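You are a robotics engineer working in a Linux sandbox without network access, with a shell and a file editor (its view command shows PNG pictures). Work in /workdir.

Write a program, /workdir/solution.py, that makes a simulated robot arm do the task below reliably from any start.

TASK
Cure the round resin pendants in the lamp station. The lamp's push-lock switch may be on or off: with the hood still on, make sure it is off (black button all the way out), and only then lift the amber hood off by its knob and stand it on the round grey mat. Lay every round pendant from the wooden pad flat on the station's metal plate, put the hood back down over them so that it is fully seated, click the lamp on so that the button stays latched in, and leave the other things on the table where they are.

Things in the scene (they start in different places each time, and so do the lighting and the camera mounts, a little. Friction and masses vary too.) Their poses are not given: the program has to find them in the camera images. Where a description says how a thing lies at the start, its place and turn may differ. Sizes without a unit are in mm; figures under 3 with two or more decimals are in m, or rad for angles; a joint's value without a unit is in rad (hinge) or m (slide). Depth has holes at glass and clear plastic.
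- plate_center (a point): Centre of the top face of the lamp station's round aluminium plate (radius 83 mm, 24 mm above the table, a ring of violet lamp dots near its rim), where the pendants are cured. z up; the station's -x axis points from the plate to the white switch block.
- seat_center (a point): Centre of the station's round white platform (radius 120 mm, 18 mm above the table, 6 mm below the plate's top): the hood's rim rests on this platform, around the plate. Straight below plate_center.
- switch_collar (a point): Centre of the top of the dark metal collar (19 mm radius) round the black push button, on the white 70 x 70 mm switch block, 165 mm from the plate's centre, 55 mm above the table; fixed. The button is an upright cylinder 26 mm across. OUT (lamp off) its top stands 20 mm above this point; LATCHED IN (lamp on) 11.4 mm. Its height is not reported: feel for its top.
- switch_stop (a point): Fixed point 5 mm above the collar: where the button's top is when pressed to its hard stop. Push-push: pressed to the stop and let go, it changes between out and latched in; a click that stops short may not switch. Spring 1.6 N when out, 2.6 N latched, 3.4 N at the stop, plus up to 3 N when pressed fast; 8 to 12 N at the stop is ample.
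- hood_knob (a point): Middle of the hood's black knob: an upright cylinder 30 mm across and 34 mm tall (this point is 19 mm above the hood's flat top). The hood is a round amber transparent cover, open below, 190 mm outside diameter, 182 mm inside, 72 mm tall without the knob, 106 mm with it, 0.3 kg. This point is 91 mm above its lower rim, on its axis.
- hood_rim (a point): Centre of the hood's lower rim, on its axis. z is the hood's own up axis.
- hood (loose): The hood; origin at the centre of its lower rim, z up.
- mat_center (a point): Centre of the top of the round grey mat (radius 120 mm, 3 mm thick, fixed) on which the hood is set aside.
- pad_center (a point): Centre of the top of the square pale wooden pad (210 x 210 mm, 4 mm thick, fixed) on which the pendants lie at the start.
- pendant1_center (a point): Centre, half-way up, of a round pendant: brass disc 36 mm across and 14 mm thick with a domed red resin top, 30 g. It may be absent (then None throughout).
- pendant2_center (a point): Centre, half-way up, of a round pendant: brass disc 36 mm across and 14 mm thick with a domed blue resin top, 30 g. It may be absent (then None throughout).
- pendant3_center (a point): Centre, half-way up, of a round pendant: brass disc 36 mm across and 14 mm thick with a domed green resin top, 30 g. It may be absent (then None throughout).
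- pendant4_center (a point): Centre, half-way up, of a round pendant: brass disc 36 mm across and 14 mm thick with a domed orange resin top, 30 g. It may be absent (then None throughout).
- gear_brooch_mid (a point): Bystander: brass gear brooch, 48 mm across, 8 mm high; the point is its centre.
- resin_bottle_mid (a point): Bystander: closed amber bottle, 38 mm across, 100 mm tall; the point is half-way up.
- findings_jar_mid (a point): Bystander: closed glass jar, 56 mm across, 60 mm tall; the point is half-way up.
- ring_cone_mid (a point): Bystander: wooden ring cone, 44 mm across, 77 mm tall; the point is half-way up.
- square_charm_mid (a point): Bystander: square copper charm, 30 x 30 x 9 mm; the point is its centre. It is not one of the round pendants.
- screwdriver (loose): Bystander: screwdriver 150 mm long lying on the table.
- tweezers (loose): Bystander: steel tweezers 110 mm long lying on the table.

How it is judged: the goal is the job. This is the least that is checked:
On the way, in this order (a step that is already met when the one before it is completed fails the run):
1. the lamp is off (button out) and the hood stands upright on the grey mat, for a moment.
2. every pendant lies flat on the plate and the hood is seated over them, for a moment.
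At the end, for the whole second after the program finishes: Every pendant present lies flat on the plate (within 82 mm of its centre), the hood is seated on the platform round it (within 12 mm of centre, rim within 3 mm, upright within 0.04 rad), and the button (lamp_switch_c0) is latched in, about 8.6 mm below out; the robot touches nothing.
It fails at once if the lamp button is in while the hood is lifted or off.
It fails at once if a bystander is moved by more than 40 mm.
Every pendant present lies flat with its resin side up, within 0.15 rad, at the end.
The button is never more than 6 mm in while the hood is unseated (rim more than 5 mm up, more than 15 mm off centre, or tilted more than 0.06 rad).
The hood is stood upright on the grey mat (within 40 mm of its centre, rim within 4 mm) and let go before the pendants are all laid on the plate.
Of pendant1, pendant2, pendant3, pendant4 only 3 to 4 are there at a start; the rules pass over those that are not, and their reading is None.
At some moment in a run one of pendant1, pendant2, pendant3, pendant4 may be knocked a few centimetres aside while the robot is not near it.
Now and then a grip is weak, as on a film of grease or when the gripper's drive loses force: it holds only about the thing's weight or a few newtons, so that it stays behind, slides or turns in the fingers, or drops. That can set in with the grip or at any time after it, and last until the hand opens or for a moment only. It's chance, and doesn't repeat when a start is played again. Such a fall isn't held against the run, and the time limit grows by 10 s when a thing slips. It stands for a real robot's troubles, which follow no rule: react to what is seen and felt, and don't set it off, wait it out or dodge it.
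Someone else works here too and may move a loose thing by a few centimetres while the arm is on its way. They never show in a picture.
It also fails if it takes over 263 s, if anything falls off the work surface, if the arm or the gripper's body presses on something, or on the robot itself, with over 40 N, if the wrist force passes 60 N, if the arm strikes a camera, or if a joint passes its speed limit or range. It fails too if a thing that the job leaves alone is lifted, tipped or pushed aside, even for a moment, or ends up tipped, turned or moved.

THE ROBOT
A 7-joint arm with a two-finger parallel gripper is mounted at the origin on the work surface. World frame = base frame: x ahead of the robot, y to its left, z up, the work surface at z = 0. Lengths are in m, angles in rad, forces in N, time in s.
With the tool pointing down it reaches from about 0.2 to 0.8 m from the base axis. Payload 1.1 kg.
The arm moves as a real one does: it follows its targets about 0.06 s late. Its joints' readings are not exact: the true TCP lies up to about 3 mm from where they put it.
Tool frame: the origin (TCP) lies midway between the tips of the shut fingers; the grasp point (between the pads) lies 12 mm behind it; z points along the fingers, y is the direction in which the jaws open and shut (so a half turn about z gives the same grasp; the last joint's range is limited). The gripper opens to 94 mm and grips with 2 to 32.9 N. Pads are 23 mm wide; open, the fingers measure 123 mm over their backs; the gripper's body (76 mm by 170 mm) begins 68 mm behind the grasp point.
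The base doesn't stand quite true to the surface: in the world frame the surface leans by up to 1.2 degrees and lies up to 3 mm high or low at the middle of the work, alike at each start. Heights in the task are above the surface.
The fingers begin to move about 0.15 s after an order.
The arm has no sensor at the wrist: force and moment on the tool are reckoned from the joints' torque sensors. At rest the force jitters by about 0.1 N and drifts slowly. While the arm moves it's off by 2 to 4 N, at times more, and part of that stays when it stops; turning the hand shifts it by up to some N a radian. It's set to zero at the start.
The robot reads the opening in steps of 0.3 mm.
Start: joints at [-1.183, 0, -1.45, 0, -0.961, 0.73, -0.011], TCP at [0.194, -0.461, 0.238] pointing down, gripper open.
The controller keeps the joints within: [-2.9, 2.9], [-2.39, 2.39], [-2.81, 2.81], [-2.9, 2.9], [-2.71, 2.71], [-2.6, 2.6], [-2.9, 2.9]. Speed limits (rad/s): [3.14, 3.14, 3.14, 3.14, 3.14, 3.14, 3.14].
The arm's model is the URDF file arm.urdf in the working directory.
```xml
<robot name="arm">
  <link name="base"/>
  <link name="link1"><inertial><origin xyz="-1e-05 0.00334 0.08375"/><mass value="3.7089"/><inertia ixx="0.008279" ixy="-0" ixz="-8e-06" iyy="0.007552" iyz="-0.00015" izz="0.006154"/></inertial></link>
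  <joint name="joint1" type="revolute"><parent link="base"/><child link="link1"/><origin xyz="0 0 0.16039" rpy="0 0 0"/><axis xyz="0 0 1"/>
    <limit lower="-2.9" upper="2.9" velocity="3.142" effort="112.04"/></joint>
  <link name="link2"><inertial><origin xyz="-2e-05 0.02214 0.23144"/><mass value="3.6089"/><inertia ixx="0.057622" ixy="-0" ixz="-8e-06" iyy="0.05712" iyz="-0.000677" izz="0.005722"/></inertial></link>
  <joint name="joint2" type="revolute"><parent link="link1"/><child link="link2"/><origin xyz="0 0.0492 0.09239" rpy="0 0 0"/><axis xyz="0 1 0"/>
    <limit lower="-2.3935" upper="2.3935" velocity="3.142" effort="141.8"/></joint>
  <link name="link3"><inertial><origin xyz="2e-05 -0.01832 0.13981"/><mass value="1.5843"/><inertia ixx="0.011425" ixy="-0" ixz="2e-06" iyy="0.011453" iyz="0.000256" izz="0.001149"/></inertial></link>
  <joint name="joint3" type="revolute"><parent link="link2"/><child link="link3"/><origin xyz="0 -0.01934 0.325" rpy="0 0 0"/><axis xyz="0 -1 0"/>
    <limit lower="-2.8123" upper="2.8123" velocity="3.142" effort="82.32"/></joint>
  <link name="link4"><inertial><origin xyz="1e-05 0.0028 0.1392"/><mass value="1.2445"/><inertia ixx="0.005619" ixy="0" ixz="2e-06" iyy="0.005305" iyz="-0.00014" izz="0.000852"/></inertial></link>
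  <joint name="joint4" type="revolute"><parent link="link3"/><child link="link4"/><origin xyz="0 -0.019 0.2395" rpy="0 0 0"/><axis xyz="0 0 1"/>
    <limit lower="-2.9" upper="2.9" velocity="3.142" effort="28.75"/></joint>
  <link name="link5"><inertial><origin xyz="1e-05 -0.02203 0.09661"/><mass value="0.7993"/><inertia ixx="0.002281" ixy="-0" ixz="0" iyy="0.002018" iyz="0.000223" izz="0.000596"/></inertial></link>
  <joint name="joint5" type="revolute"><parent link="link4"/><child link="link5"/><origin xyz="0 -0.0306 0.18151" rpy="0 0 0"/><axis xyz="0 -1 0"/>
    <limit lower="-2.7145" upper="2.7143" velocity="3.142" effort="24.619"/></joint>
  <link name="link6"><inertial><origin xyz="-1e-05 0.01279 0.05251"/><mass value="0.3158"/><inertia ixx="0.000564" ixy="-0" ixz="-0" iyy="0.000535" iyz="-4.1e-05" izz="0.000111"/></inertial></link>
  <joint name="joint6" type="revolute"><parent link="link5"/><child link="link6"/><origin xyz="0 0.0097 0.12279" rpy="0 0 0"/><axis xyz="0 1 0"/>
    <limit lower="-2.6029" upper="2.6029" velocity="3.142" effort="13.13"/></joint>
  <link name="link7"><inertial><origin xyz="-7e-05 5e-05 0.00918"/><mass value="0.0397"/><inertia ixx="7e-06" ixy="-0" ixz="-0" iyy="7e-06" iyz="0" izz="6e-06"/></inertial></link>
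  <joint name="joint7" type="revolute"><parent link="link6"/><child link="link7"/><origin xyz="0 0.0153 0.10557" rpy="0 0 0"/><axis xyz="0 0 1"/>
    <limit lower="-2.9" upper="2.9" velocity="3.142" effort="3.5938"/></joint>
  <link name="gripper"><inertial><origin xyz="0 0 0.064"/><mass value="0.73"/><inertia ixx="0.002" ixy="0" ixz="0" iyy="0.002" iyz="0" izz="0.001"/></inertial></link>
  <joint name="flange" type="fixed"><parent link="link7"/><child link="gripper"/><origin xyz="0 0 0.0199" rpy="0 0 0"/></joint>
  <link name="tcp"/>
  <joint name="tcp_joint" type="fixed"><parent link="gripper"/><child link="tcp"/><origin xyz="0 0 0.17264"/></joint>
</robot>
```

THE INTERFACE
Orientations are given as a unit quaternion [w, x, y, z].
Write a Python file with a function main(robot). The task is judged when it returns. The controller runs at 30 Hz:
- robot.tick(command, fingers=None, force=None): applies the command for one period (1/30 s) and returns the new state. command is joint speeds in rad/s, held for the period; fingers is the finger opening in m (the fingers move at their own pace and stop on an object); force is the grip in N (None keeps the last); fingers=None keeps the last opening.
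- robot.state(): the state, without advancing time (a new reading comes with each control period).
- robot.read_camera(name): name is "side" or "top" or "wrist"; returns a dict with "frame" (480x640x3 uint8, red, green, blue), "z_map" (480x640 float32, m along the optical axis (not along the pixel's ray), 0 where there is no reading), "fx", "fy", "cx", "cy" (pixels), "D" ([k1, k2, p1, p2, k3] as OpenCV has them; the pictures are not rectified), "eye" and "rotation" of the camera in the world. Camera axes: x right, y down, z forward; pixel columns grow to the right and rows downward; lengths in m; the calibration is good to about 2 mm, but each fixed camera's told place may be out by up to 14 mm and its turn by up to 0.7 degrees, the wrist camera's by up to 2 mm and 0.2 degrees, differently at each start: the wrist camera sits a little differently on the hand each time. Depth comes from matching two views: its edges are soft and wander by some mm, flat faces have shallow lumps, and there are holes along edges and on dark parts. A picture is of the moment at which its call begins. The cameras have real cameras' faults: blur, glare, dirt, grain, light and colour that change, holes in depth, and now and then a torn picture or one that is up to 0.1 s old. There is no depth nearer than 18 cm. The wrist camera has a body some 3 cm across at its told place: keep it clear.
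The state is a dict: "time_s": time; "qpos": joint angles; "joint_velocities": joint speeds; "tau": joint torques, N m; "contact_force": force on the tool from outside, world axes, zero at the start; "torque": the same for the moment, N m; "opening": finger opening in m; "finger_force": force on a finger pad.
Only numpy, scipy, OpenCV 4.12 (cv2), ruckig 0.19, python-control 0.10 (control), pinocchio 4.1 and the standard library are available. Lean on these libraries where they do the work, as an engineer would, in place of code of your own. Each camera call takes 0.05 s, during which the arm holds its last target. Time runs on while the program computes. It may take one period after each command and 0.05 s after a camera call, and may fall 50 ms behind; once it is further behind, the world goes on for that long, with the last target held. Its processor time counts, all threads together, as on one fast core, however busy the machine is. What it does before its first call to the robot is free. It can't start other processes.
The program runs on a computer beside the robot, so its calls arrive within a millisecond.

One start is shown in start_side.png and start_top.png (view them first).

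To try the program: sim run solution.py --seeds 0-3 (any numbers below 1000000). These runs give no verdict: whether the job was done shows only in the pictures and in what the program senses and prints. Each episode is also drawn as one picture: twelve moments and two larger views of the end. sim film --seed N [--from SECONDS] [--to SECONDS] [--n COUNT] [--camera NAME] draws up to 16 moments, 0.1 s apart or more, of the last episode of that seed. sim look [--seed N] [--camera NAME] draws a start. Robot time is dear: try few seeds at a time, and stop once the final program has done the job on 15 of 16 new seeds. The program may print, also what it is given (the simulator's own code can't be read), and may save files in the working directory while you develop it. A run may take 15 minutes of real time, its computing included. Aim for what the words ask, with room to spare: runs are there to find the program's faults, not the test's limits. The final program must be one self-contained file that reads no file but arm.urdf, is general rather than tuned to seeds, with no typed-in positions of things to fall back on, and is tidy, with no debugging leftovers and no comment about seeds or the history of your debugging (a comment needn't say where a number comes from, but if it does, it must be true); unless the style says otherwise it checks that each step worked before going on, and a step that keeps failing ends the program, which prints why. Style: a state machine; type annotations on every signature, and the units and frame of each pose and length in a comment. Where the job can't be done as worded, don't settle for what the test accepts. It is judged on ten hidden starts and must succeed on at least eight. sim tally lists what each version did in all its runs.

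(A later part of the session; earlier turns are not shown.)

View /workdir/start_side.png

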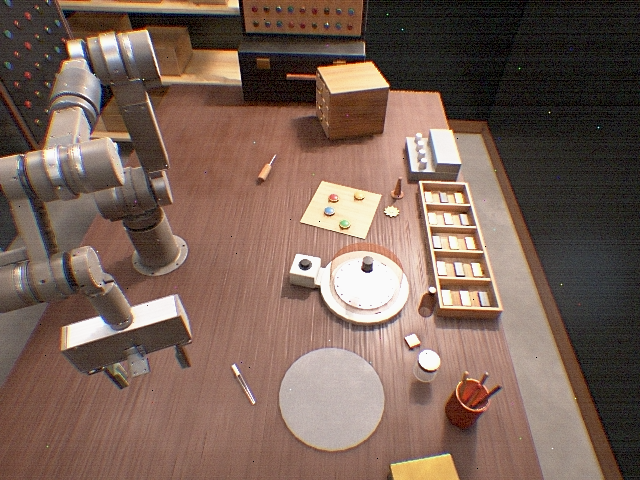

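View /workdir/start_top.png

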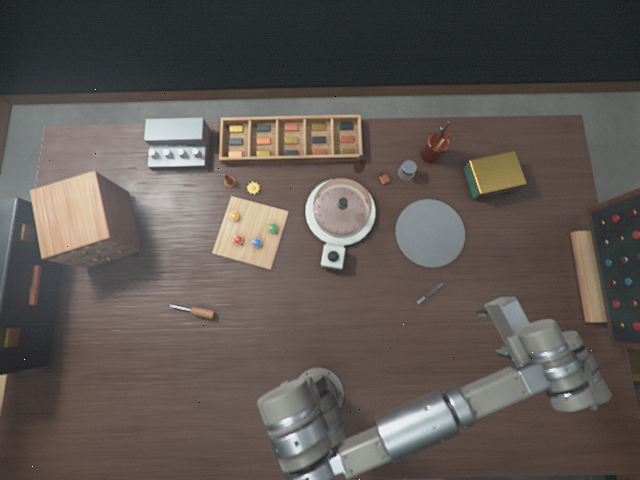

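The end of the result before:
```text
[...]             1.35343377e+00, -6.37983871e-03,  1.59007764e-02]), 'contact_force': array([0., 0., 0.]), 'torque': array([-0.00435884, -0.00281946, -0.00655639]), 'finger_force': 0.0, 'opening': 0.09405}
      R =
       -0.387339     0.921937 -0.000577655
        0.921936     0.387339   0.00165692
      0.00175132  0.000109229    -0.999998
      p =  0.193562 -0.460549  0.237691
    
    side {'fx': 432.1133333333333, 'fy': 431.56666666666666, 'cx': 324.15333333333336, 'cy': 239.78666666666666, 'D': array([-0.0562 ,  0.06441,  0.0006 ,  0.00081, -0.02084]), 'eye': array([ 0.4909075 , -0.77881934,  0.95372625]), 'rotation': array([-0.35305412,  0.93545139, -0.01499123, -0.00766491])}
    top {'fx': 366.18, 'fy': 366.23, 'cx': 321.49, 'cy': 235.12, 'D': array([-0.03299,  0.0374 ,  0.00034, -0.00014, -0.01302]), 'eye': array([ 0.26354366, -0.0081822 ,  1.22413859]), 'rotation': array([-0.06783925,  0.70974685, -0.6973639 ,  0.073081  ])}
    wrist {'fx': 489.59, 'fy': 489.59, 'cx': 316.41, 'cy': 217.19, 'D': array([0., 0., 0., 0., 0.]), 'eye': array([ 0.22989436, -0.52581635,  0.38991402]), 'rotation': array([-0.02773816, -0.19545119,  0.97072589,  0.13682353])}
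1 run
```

```bash
cd /workdir; cat > dev/a0.py <<'E'
import numpy as np,pickle,cv2,pinocchio as pin
from scipy.spatial.transform import Rotation as Ro
o=pickle.load(open('dev/p0.pkl','rb'))
m=pin.buildModelFromUrdf('arm.urdf'); d=m.createData(); f=m.getFrameId('tcp')
pin.framesForwardKinematics(m,d,np.array(o['s']['qpos'])); T=d.oMf[f]
c=o['wrist']; R=Ro.from_quat(c['rotation'],scalar_first=True).as_matrix()
print(T.inverse()*pin.SE3(R,c['eye']))
rows=[]
for n in ['side','top','wrist']:
    c=o[n]; R=Ro.from_quat(c['rotation'],scalar_first=True).as_matrix()
    u,v=np.meshgrid(np.arange(640.),np.arange(480.))
    K=np.array([[c['fx'],0,c['cx']],[0,c['fy'],c['cy']],[0,0,1]])
    xy=cv2.undistortPoints(np.stack([u,v],-1).reshape(-1,1,2),K,c['D']).reshape(480,640,2)
    P=np.dstack([xy,np.ones((480,640))])*c['z_map'][...,None]@R.T+c['eye']
    h=cv2.applyColorMap(np.clip((P[...,2]+.03)/.12*255,0,255).astype('u1'),cv2.COLORMAP_TURBO); h[c['z_map']==0]=0
    rows.append(np.hstack([c['frame'][...,::-1],h]))
cv2.imwrite('dev/m.png',np.vstack(rows))
E
python3 dev/a0.py
```

View /workdir/dev/m.png

```text
  R =
 0.000314821     0.961503     0.274796
          -1  0.000433598  -0.00037149
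-0.000476339    -0.274796     0.961503
  p = -0.0739787 0.00823189  -0.152352
```

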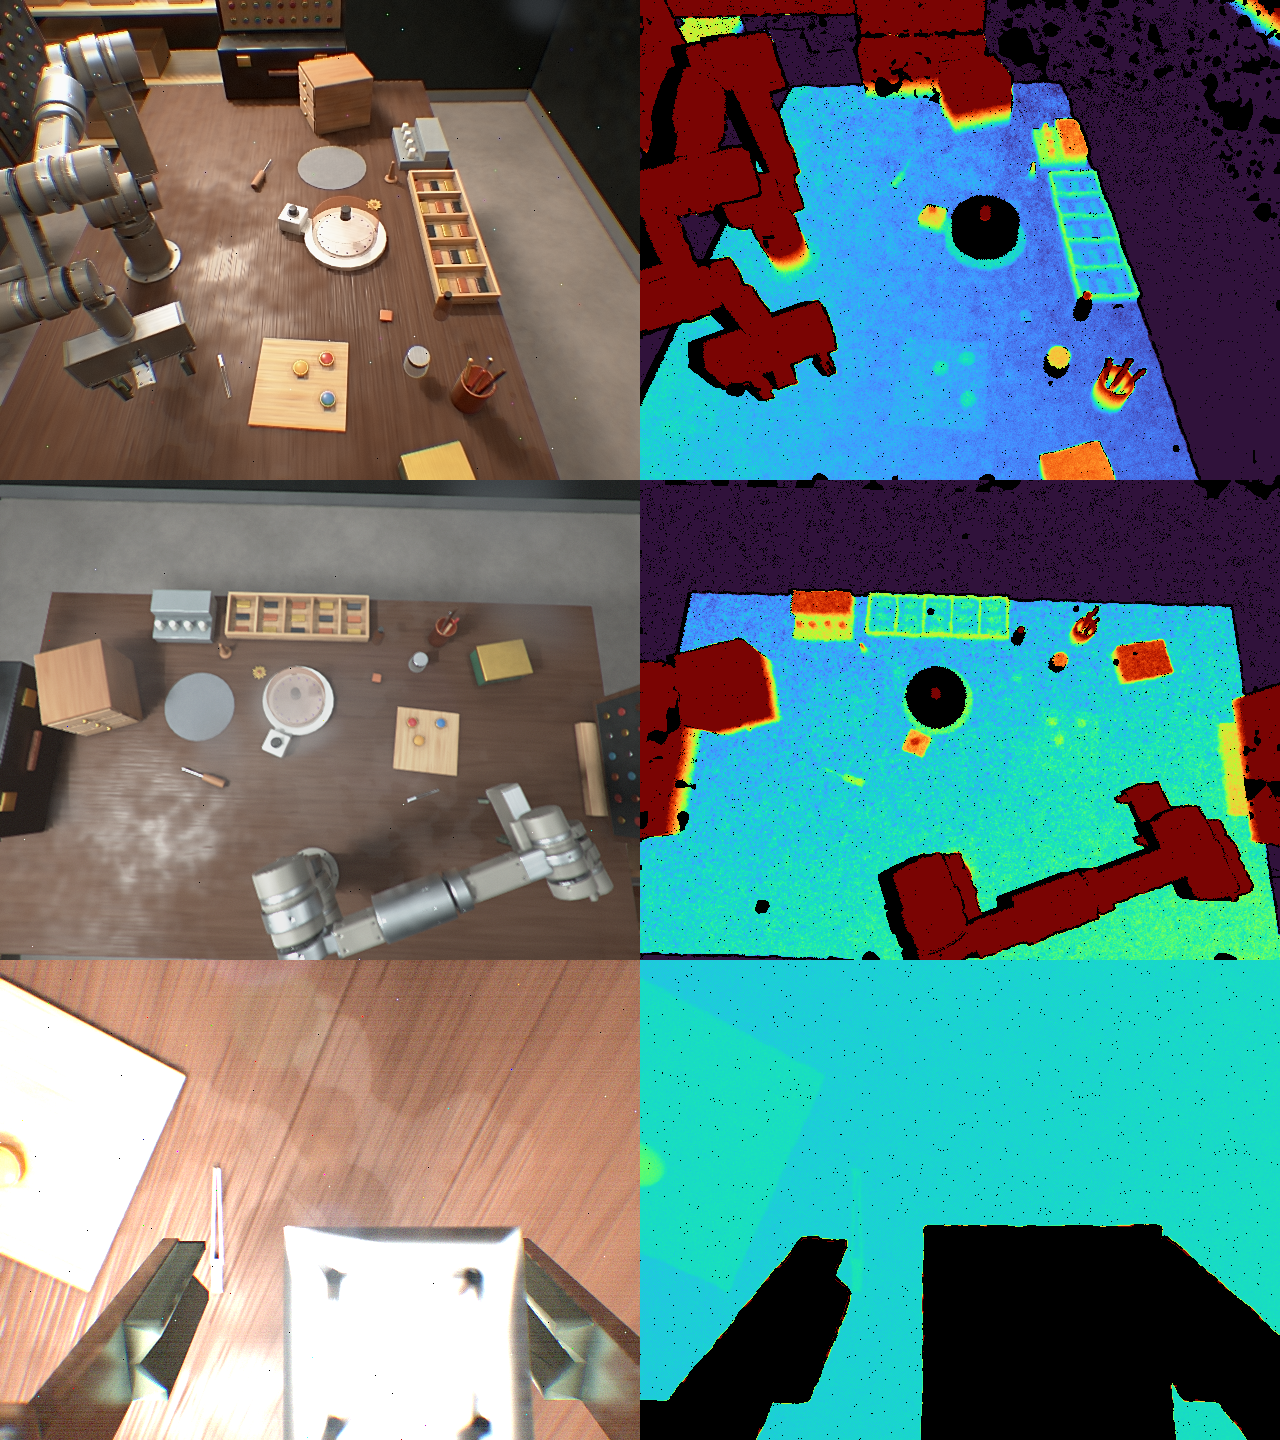

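```bash
cd /workdir; cat > dev/probe1.py <<'E'
import numpy as np, pickle, pinocchio as pin, time, os
from ruckig import Ruckig, InputParameter, Trajectory, Synchronization
from scipy.spatial.transform import Rotation as Ro
DT=1/30
class Arm:
    def __init__(s,robot):
        s.m=pin.buildModelFromUrdf('arm.urdf'); s.d=s.m.createData(); s.f=s.m.getFrameId('tcp')
        s.r=robot; s.s=robot.state(); s.q=np.array(s.s['qpos']); s.q0=s.q.copy(); s.log=[]
        T=s.fk(s.q); s.pose=np.r_[T.translation,np.arctan2(-T.rotation[1,0],-T.rotation[0,0])]
    def fk(s,q):
        pin.framesForwardKinematics(s.m,s.d,q); return s.d.oMf[s.f].copy()
    def ik(s,p):
        R=Ro.from_euler('z',p[3]).as_matrix()@np.diag([-1,1,-1.]); q=s.q.copy()
        for i in range(3):
            T=s.fk(q); e=np.r_[p[:3]-T.translation,pin.log3(R@T.rotation.T)]
            J=pin.computeFrameJacobian(s.m,s.d,q,s.f,pin.LOCAL_WORLD_ALIGNED)
            J=np.delete(J,5,1)
            dq=np.linalg.solve(J.T@J+1e-6*np.eye(6),J.T@e); q+=np.insert(dq,5,0)
        return q
    def tick(s,p,**k):
        q=s.ik(p); v=np.clip((q-s.q)/DT,-2,2); s.q=s.q+v*DT; s.s=s.r.tick(v,**k); s.pose=np.array(p)
        s.log.append(np.r_[s.s['time_s'],p,s.fk(np.array(s.s['qpos'])).translation,s.s['contact_force'],s.s['opening'],s.s['finger_force'],s.q,s.s['qpos']])
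    def move(s,p,v=.35):
        i=InputParameter(4); i.current_position=list(s.pose); i.target_position=list(p)
        i.max_velocity=[v,v,v,1.3]; i.max_acceleration=[.9,.9,.9,3]; i.max_jerk=[5,5,5,15]; i.synchronization=Synchronization.Phase
        t=Trajectory(4); Ruckig(4).calculate(i,t)
        for k in range(1,int(t.duration/DT)+2): s.tick(np.array(t.at_time(min(k*DT,t.duration))[0]))
    def wait(s,t,**k):
        for _ in range(int(t/DT)): s.tick(s.pose,**k)
def main(robot):
    a=Arm(robot); out={'top':[robot.read_camera('top') for _ in range(3)],'side':[robot.read_camera('side') for _ in range(2)],'wrist':[]}
    for p in [(.40,-.35,.33,0),(.44,0,.33,0),(.40,.35,.33,0),(.36,0,.2,0)]:
        a.move(p); a.wait(.35); out['wrist'].append(robot.read_camera('wrist'))
        print(np.round(a.q,3),np.round(a.q-a.s['qpos'],4),a.s['contact_force'].round(2))
    a.wait(1.2,fingers=0.0); out['wrist'].append(robot.read_camera('wrist'))
    out['log']=np.array(a.log)
    pickle.dump(out,open('dev/p1_%d.pkl'%(out['top'][0]['eye'][0]*1e6),'wb'))
    print('p1_%d.pkl'%(out['top'][0]['eye'][0]*1e6))
E
sim run dev/probe1.py --seeds 0-1
```

```text
seed 0: ran (10.7 s)
  peaks (forces smoothed over 0.04 s; joint_speed as a share of its limit): {'wrist_N': 0.86, 'joint_speed': 0.35}
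  printed:
    [-0.729  0.17  -1.045  0.    -1.197  0.73  -0.729] [ 0.0007  0.0012 -0.0004 -0.0001 -0.0005 -0.      0.    ] [-7.   -1.8  -2.42]
    [-0.012 -0.116 -1.337 -0.    -1.19   0.73  -0.012] [-0.0016  0.0009 -0.0002 -0.     -0.0003 -0.0001  0.0001] [-7.72 -2.74 -0.4 ]
    [ 0.709  0.17  -1.045  0.    -1.197  0.73   0.709] [ 0.0001  0.0003 -0.0008 -0.0001 -0.0002 -0.     -0.0001] [-7.2  -2.63 -0.99]
    [-0.015 -0.447 -1.914  0.    -0.946  0.73  -0.015] [-0.001   0.0001 -0.0018 -0.0001  0.0003 -0.0001 -0.0002] [-6.55 -1.47 -0.44]
    p1_263543.pkl
seed 1: ran (10.7 s)
  peaks (forces smoothed over 0.04 s; joint_speed as a share of its limit): {'wrist_N': 0.86, 'joint_speed': 0.35}
  printed:
    [-0.729  0.17  -1.045  0.    -1.197  0.73  -0.729] [ 0.0007  0.0012 -0.0004 -0.0001 -0.0004  0.     -0.    ] [ 1.12  5.28 -0.06]
    [-0.012 -0.116 -1.337  0.    -1.19   0.73  -0.012] [-0.0016  0.001  -0.0002 -0.0001 -0.0003  0.      0.0001] [ 1.98  6.53 -1.21]
    [ 0.709  0.17  -1.045  0.    -1.197  0.73   0.709] [ 0.0001  0.0003 -0.0008 -0.0001 -0.0002  0.     -0.0001] [1.76 5.19 0.58]
    [-0.015 -0.447 -1.914 -0.    -0.946  0.73  -0.015] [-0.001   0.0001 -0.0018 -0.0001  0.0003 -0.     -0.0002] [3.  5.3 1.5]
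    p1_252790.pkl
seed 0 drawn, picture: /workdir/pics/film_3_0.png
seed 1 drawn, picture: /workdir/pics/film_3_1.png
2 run
```

```bash
cd /workdir; cat > dev/util.py <<'E'
import numpy as np,pickle,cv2
from scipy.spatial.transform import Rotation as Ro
def cloud(c):
    R=Ro.from_quat(c['rotation'],scalar_first=True).as_matrix()
    u,v=np.meshgrid(np.arange(640.),np.arange(480.))
    K=np.array([[c['fx'],0,c['cx']],[0,c['fy'],c['cy']],[0,0,1]])
    xy=cv2.undistortPoints(np.stack([u,v],-1).reshape(-1,1,2),K,c['D']).reshape(480,640,2)
    return np.dstack([xy,np.ones((480,640))])*c['z_map'][...,None]@R.T+c['eye']
def flat(c):
    P=cloud(c); ok=c['z_map']>0; p=P[ok&(abs(P[...,2])<.03)][::7]; w=np.array([0,0,np.percentile(p[:,2],30)])
    A=np.c_[p[:,:2],np.ones(len(p))]
    for t in [.012,.008,.004,.003,.002,.0015,.0015]:
        m=abs(A@w-p[:,2])<t; w=np.linalg.lstsq(A[m],p[m,2],rcond=None)[0]
    return P[...,2]-P[...,:2]@w[:2]-w[2],w
def show(c,lo=-.005,hi=.03):
    H,w=flat(c); print(w.round(4))
    h=cv2.applyColorMap(np.clip((H-lo)/(hi-lo)*255,0,255).astype('u1'),cv2.COLORMAP_TURBO); h[c['z_map']==0]=0
    return np.vstack([c['frame'][...,::-1],h])
E
cd dev; python3 -c "
from util import *
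for i,f in enumerate(['p1_263543.pkl','p1_252790.pkl']):
    o=pickle.load(open(f,'rb'))
    w=o['wrist']
    cv2.imwrite(f'm{i}.png',np.vstack([np.hstack([show(c) for c in w[:3]]),np.hstack([show(w[3],0,.13),show(w[4],.04,.08),show(o['top'][0])])]))
"
```

View /workdir/dev/m0.png

View /workdir/dev/m1.png

```text
[-0.0123 -0.0008  0.0078]
[-0.0137 -0.0039  0.0066]
[-0.0116 -0.0069  0.0059]
[-0.0138 -0.0038  0.006 ]
[-0.0139 -0.0038  0.006 ]
[-0.0129 -0.0058  0.0099]
[-0.0125 -0.0028  0.0067]
[-0.014  -0.0058  0.0062]
[-0.0125 -0.0091  0.0064]
[-0.0141 -0.0059  0.0056]
[-0.014  -0.0059  0.0056]
[-0.0103  0.0034 -0.0052]
```

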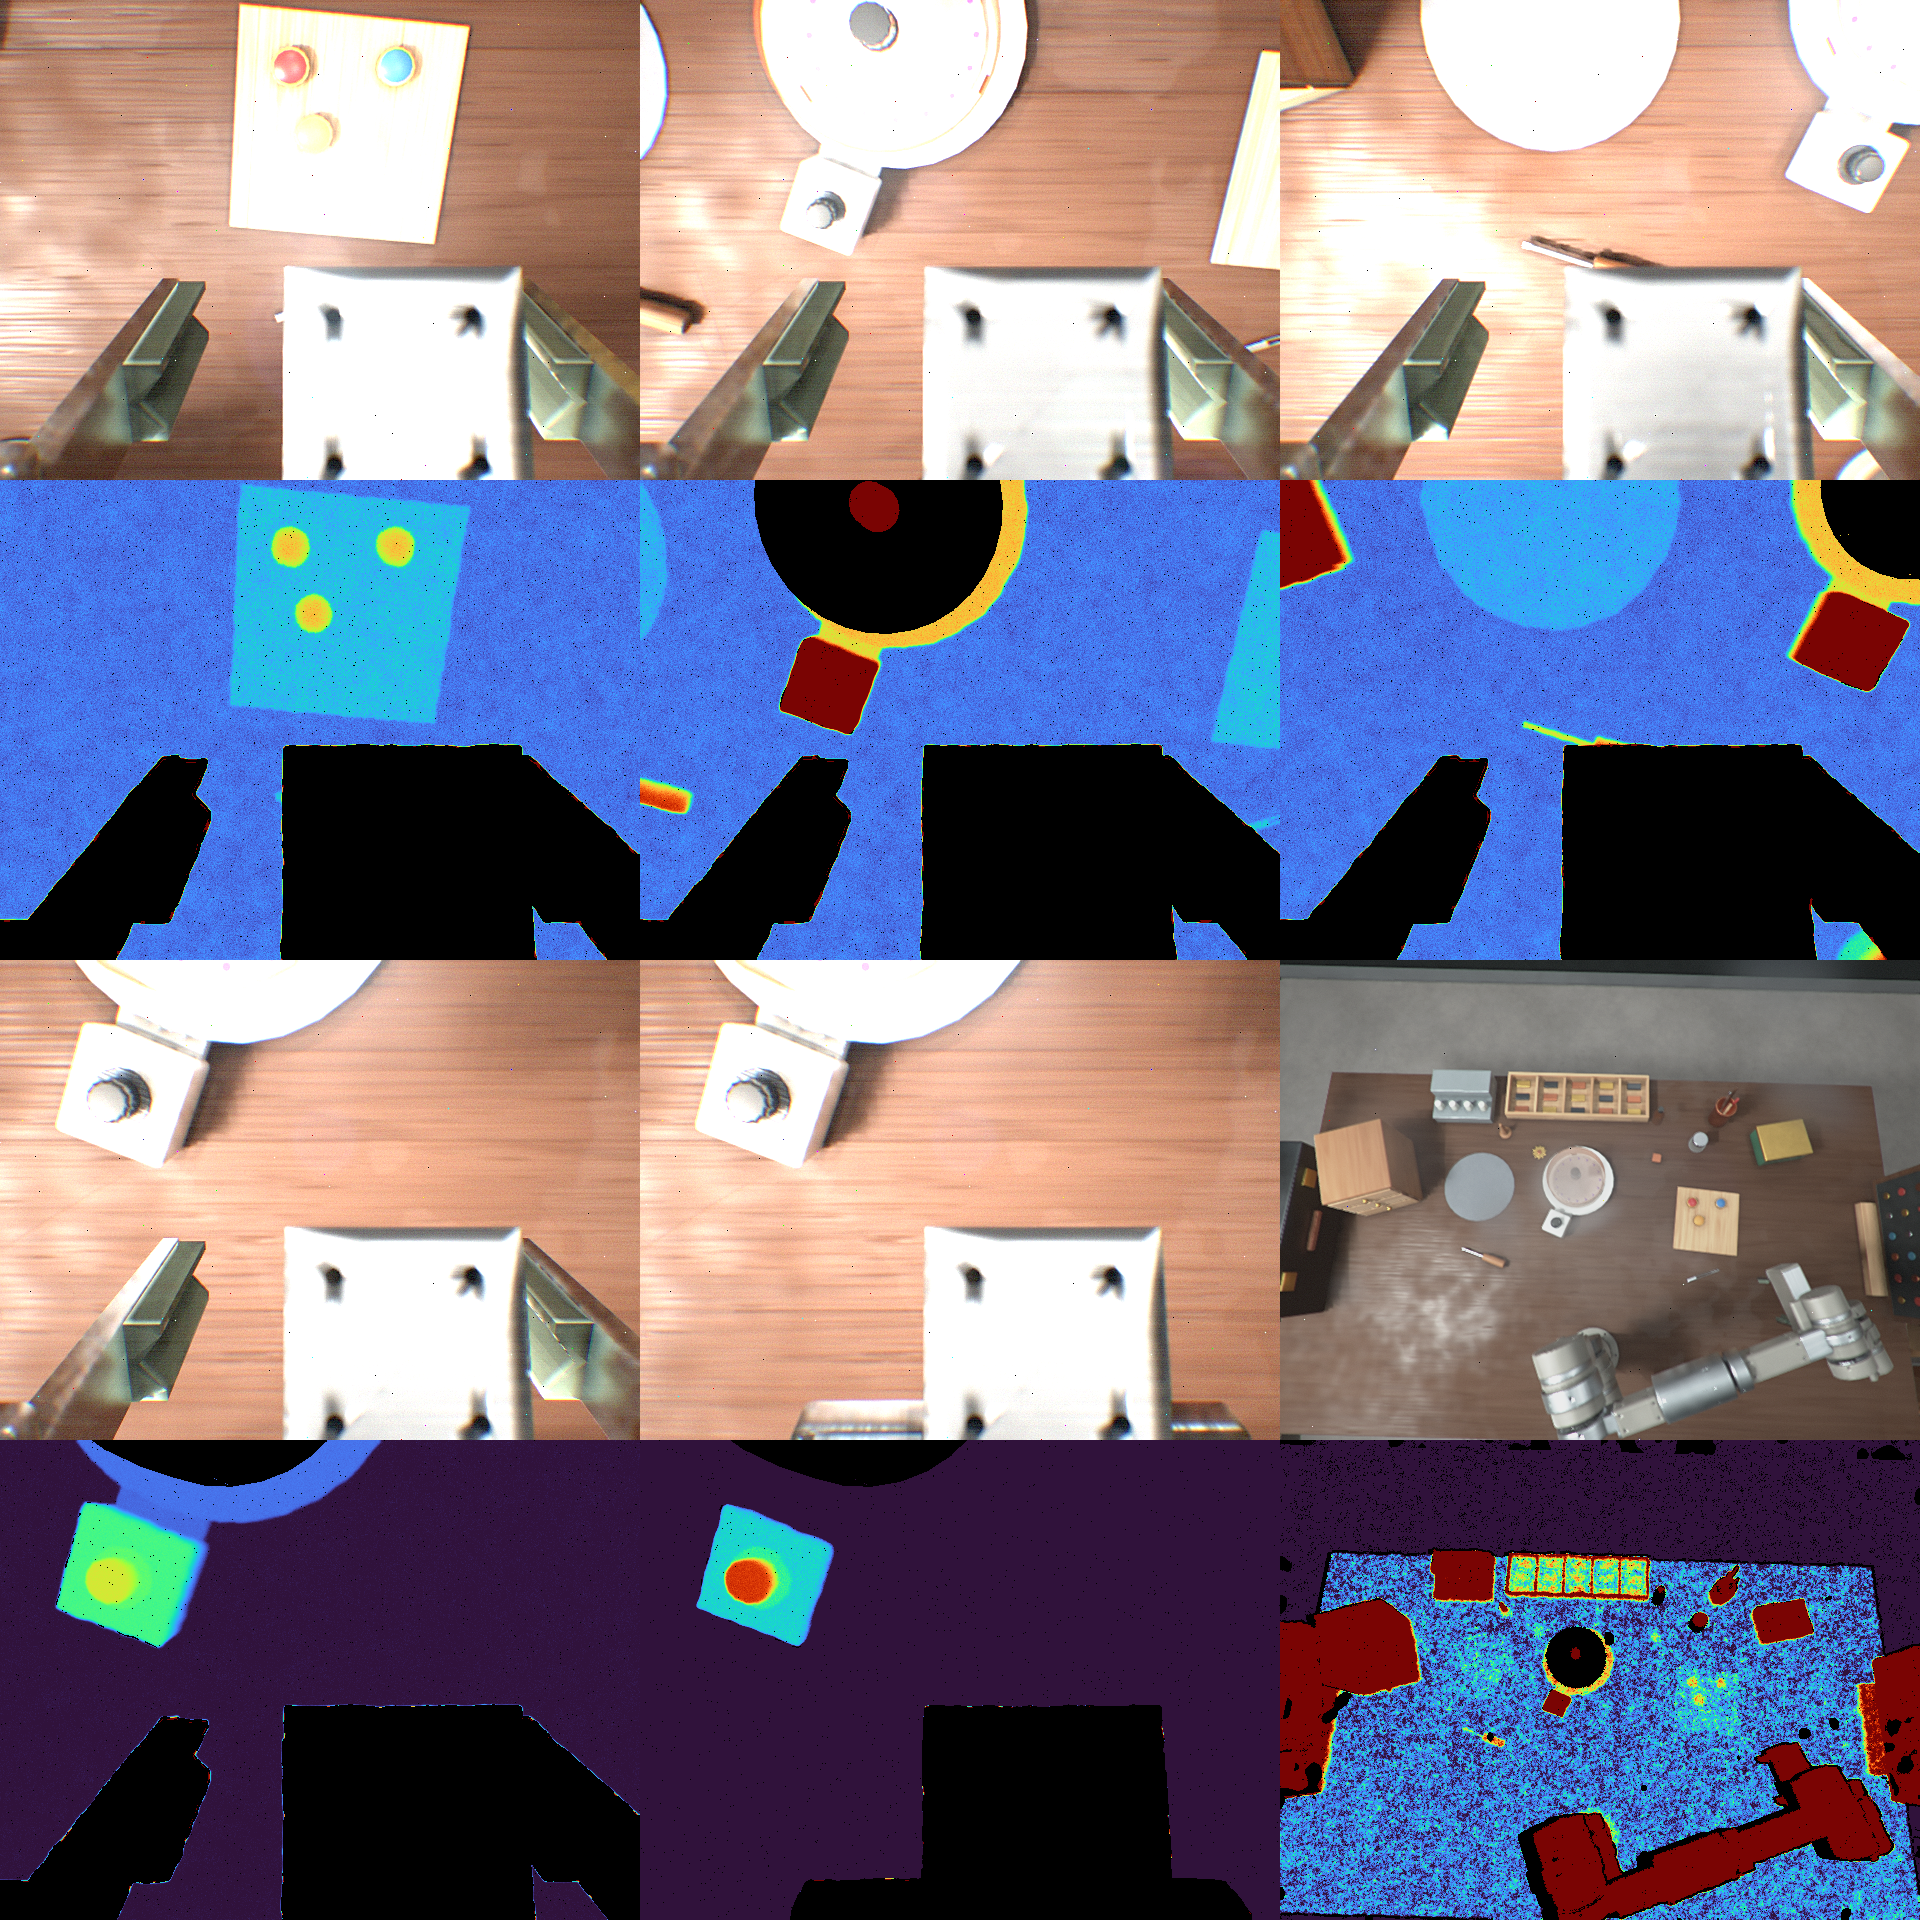

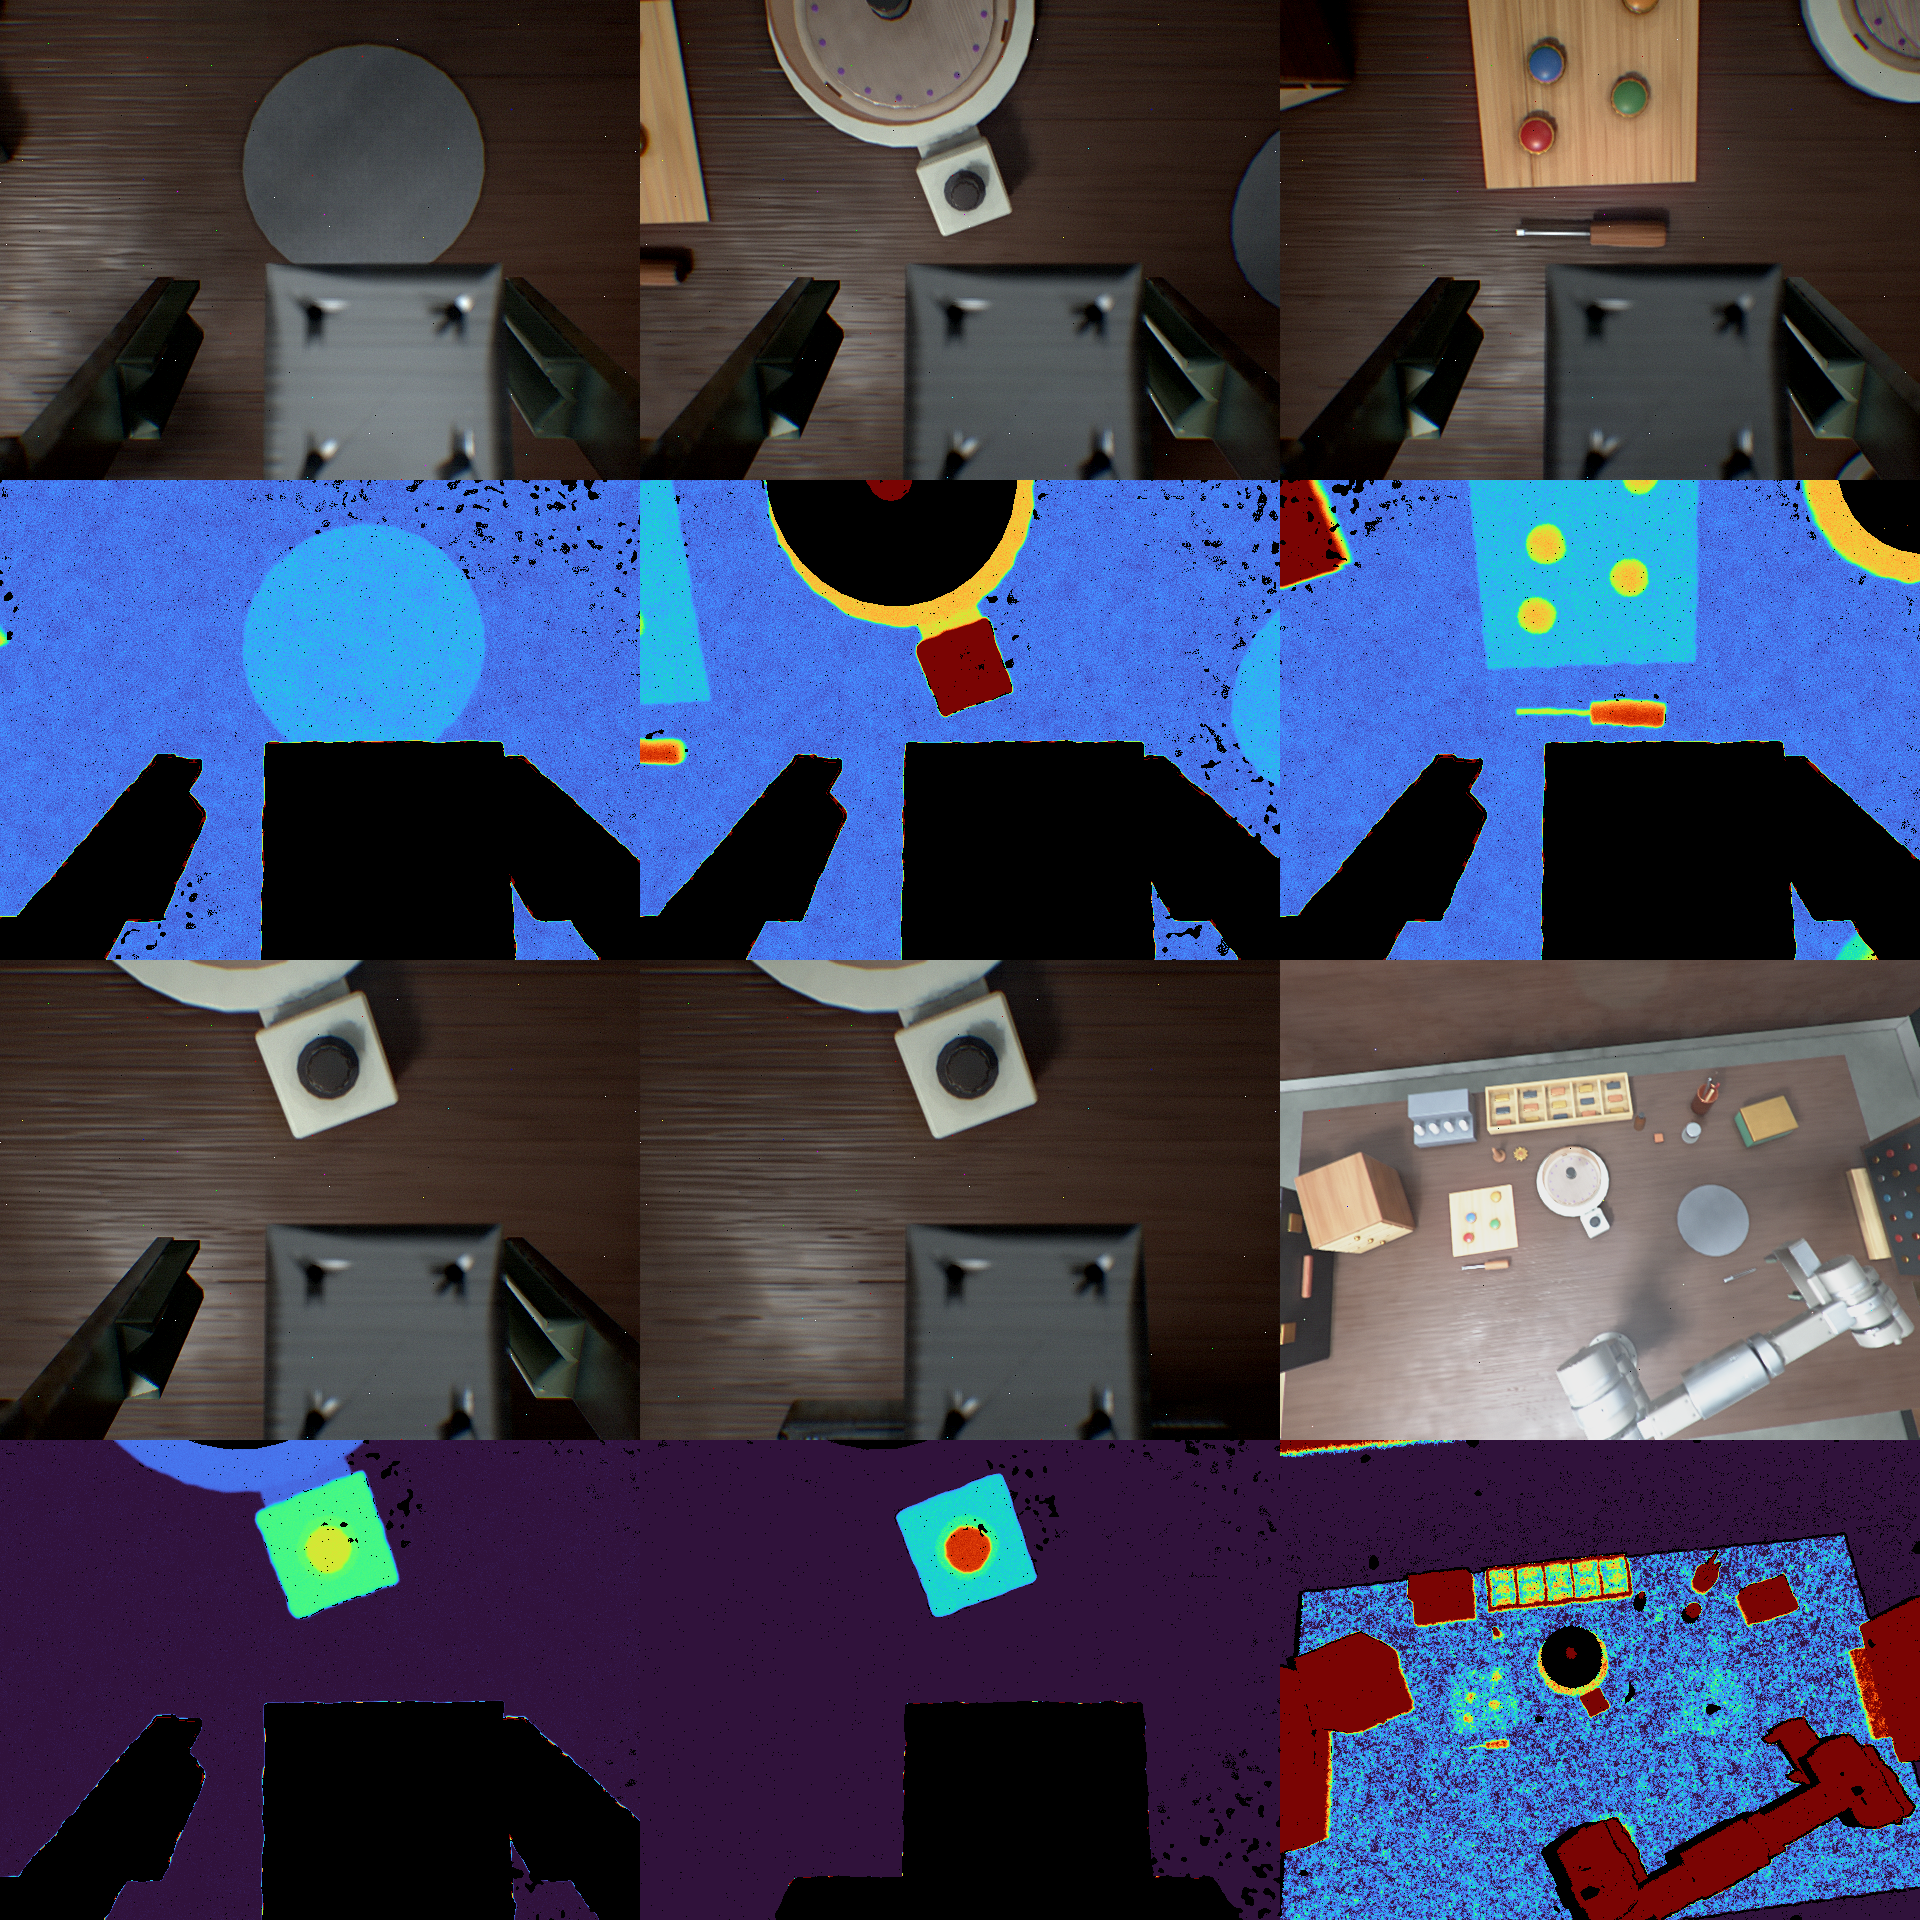

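```bash
cd /workdir/dev; cat >> util.py <<'E'
def plot(t,ys,names,W=1500,Hh=220):
    rows=[]
    for y,n in zip(ys,names):
        im=np.full((Hh,W,3),255,'u1'); y=np.asarray(y).reshape(len(t),-1); lo,hi=y.min(),y.max()+1e-9
        for g in np.linspace(lo,hi,5):
            yy=int(Hh-10-(g-lo)/(hi-lo)*(Hh-20)); cv2.line(im,(0,yy),(W,yy),(220,220,220)); cv2.putText(im,'%.4g'%g,(0,yy),0,.4,(0,0,0))
        for g in np.linspace(t[0],t[-1],16):
            xx=int((g-t[0])/(t[-1]-t[0])*(W-1)); cv2.line(im,(xx,0),(xx,Hh),(230,230,230)); cv2.putText(im,'%.1f'%g,(xx,Hh-1),0,.4,(0,0,0))
        for k in range(y.shape[1]):
            p=np.c_[(t-t[0])/(t[-1]-t[0])*(W-1),Hh-10-(y[:,k]-lo)/(hi-lo)*(Hh-20)].astype('i4'); cv2.polylines(im,[p],False,[(0,0,255),(0,160,0),(255,0,0),(0,0,0)][k%4])
        cv2.putText(im,n,(W//2,14),0,.5,(0,0,0)); rows.append(im)
    return np.vstack(rows)
E
python3 -c "
from util import *
from scipy import ndimage as nd
ims=[]
for i,f in enumerate(['p1_263543.pkl','p1_252790.pkl']):
    o=pickle.load(open(f,'rb')); w=o['wrist']; L=o['log']
    ims.append(plot(L[:,0],[L[:,8:11],L[:,5:8]-L[:,1:4],L[:,11]],['F','err','open']))
    c=w[0 if i==0 else 2]; H,_=flat(c); P=cloud(c); ok=c['z_map']>0
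    lab,n=nd.label(nd.binary_opening((H>.011)&(H<.02)&ok,iterations=3))
    for k in range(1,n+1):
        m=lab==k
        if m.sum()<300: continue
        ce=P[m].mean(0); r=np.hypot(*(P[...,:2]-ce[:2]).transpose(2,0,1))
        print(m.sum(),ce.round(3),[round(float(np.median(H[ok&(r>=a)&(r<a+.002)]))*1e3,1) for a in np.arange(0,.026,.002)])
    c=w[3]; H,_=flat(c); P=cloud(c); ok=c['z_map']>0
    m=(H>.062)&(H<.08)&ok; m=nd.binary_opening(m,iterations=3); ce=P[m].mean(0); r=np.hypot(*(P[...,:2]-ce[:2]).transpose(2,0,1))
    print('button',ce,[round(float(np.median(H[ok&(r>=a)&(r<a+.002)]))*1e3,1) for a in np.arange(0,.04,.002)])
    H,_=flat(w[1]); print('noise',H[(abs(H)<.002)&(w[1]['z_map']>0)].std())
cv2.imwrite('m.png',np.vstack(ims))
"
```

View /workdir/dev/m.png

```text
1130 [ 0.484 -0.319  0.018] [17.7, 17.9, 17.8, 17.5, 17.1, 16.5, 15.4, 14.3, 11.8, 5.7, 4.2, 4.0, 4.0]
1113 [ 0.484 -0.414  0.018] [18.3, 17.8, 17.6, 17.3, 17.1, 16.3, 15.2, 14.1, 10.4, 5.2, 4.3, 4.0, 3.9]
1029 [ 0.424 -0.34   0.019] [18.4, 18.1, 17.8, 17.6, 17.1, 16.6, 15.5, 14.4, 11.4, 5.4, 4.3, 4.2, 4.1]
button [0.40019077 0.12589219 0.07292353] [74.6, 74.6, 74.8, 74.7, 74.5, 68.3, 55.6, 54.9, 54.1, 52.2, 52.0, 51.9, 52.0, 51.9, 51.9, 51.7, 51.0, 49.7, 47.0, 38.6]
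noise 0.0008374724232300789
4395 [0.494 0.123 0.017] [18.1, 17.8, 17.8, 18.0, 17.9, 17.8, 17.8, 17.8, 17.5, 16.4, 16.5, 16.5, 15.4]
1120 [0.487 0.405 0.013] [18.2, 18.0, 17.7, 17.3, 17.2, 16.7, 15.7, 14.7, 12.4, 6.3, 4.2, 4.0, 4.0]
1005 [0.457 0.328 0.014] [18.1, 18.0, 17.9, 17.6, 17.0, 16.6, 15.7, 14.3, 11.4, 5.3, 4.2, 3.9, 4.1]
1013 [0.422 0.416 0.013] [18.2, 17.9, 17.7, 17.7, 17.3, 16.8, 15.6, 14.5, 11.3, 5.6, 4.1, 4.0, 4.2]
button [0.41759926 0.00217931 0.07364243] [75.1, 75.0, 75.0, 75.0, 74.9, 74.1, 62.3, 55.2, 54.9, 53.0, 52.0, 52.0, 52.0, 52.0, 51.9, 51.9, 51.7, 51.4, 51.2, 50.6]
noise 0.0008397451637807136
```

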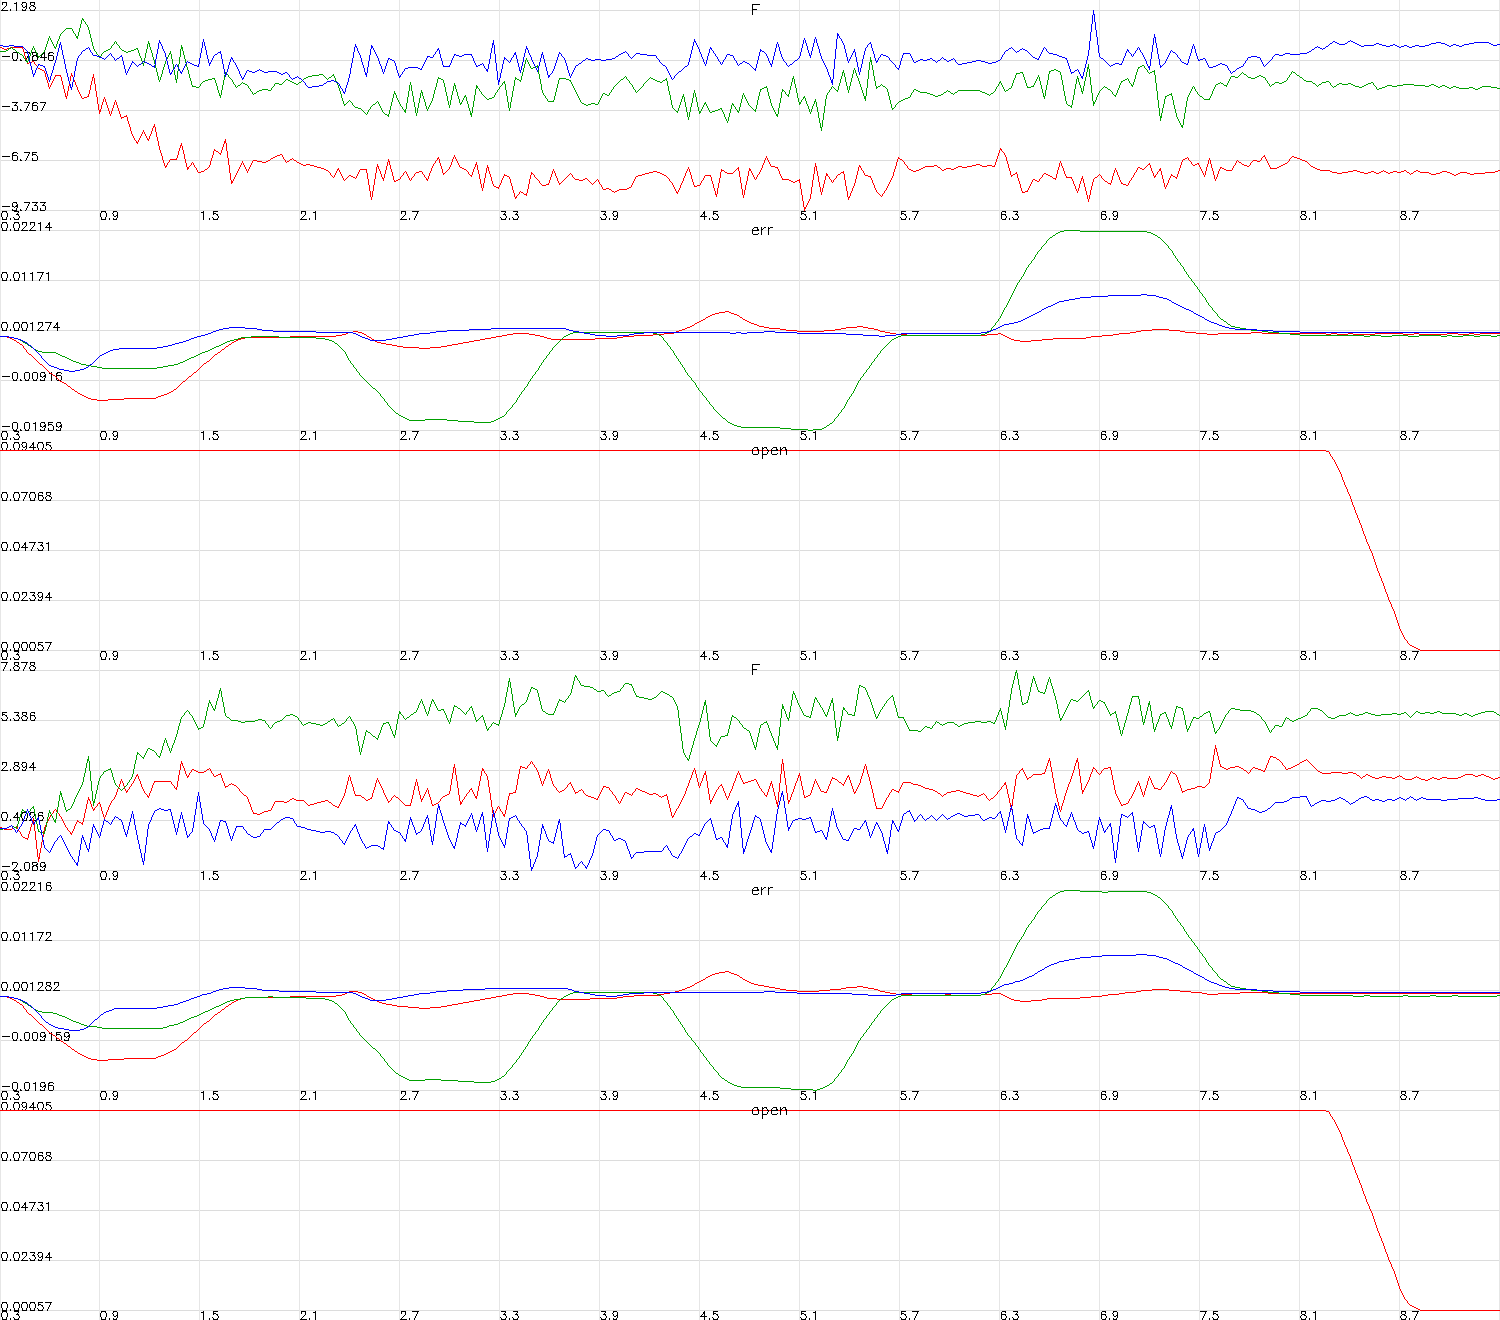

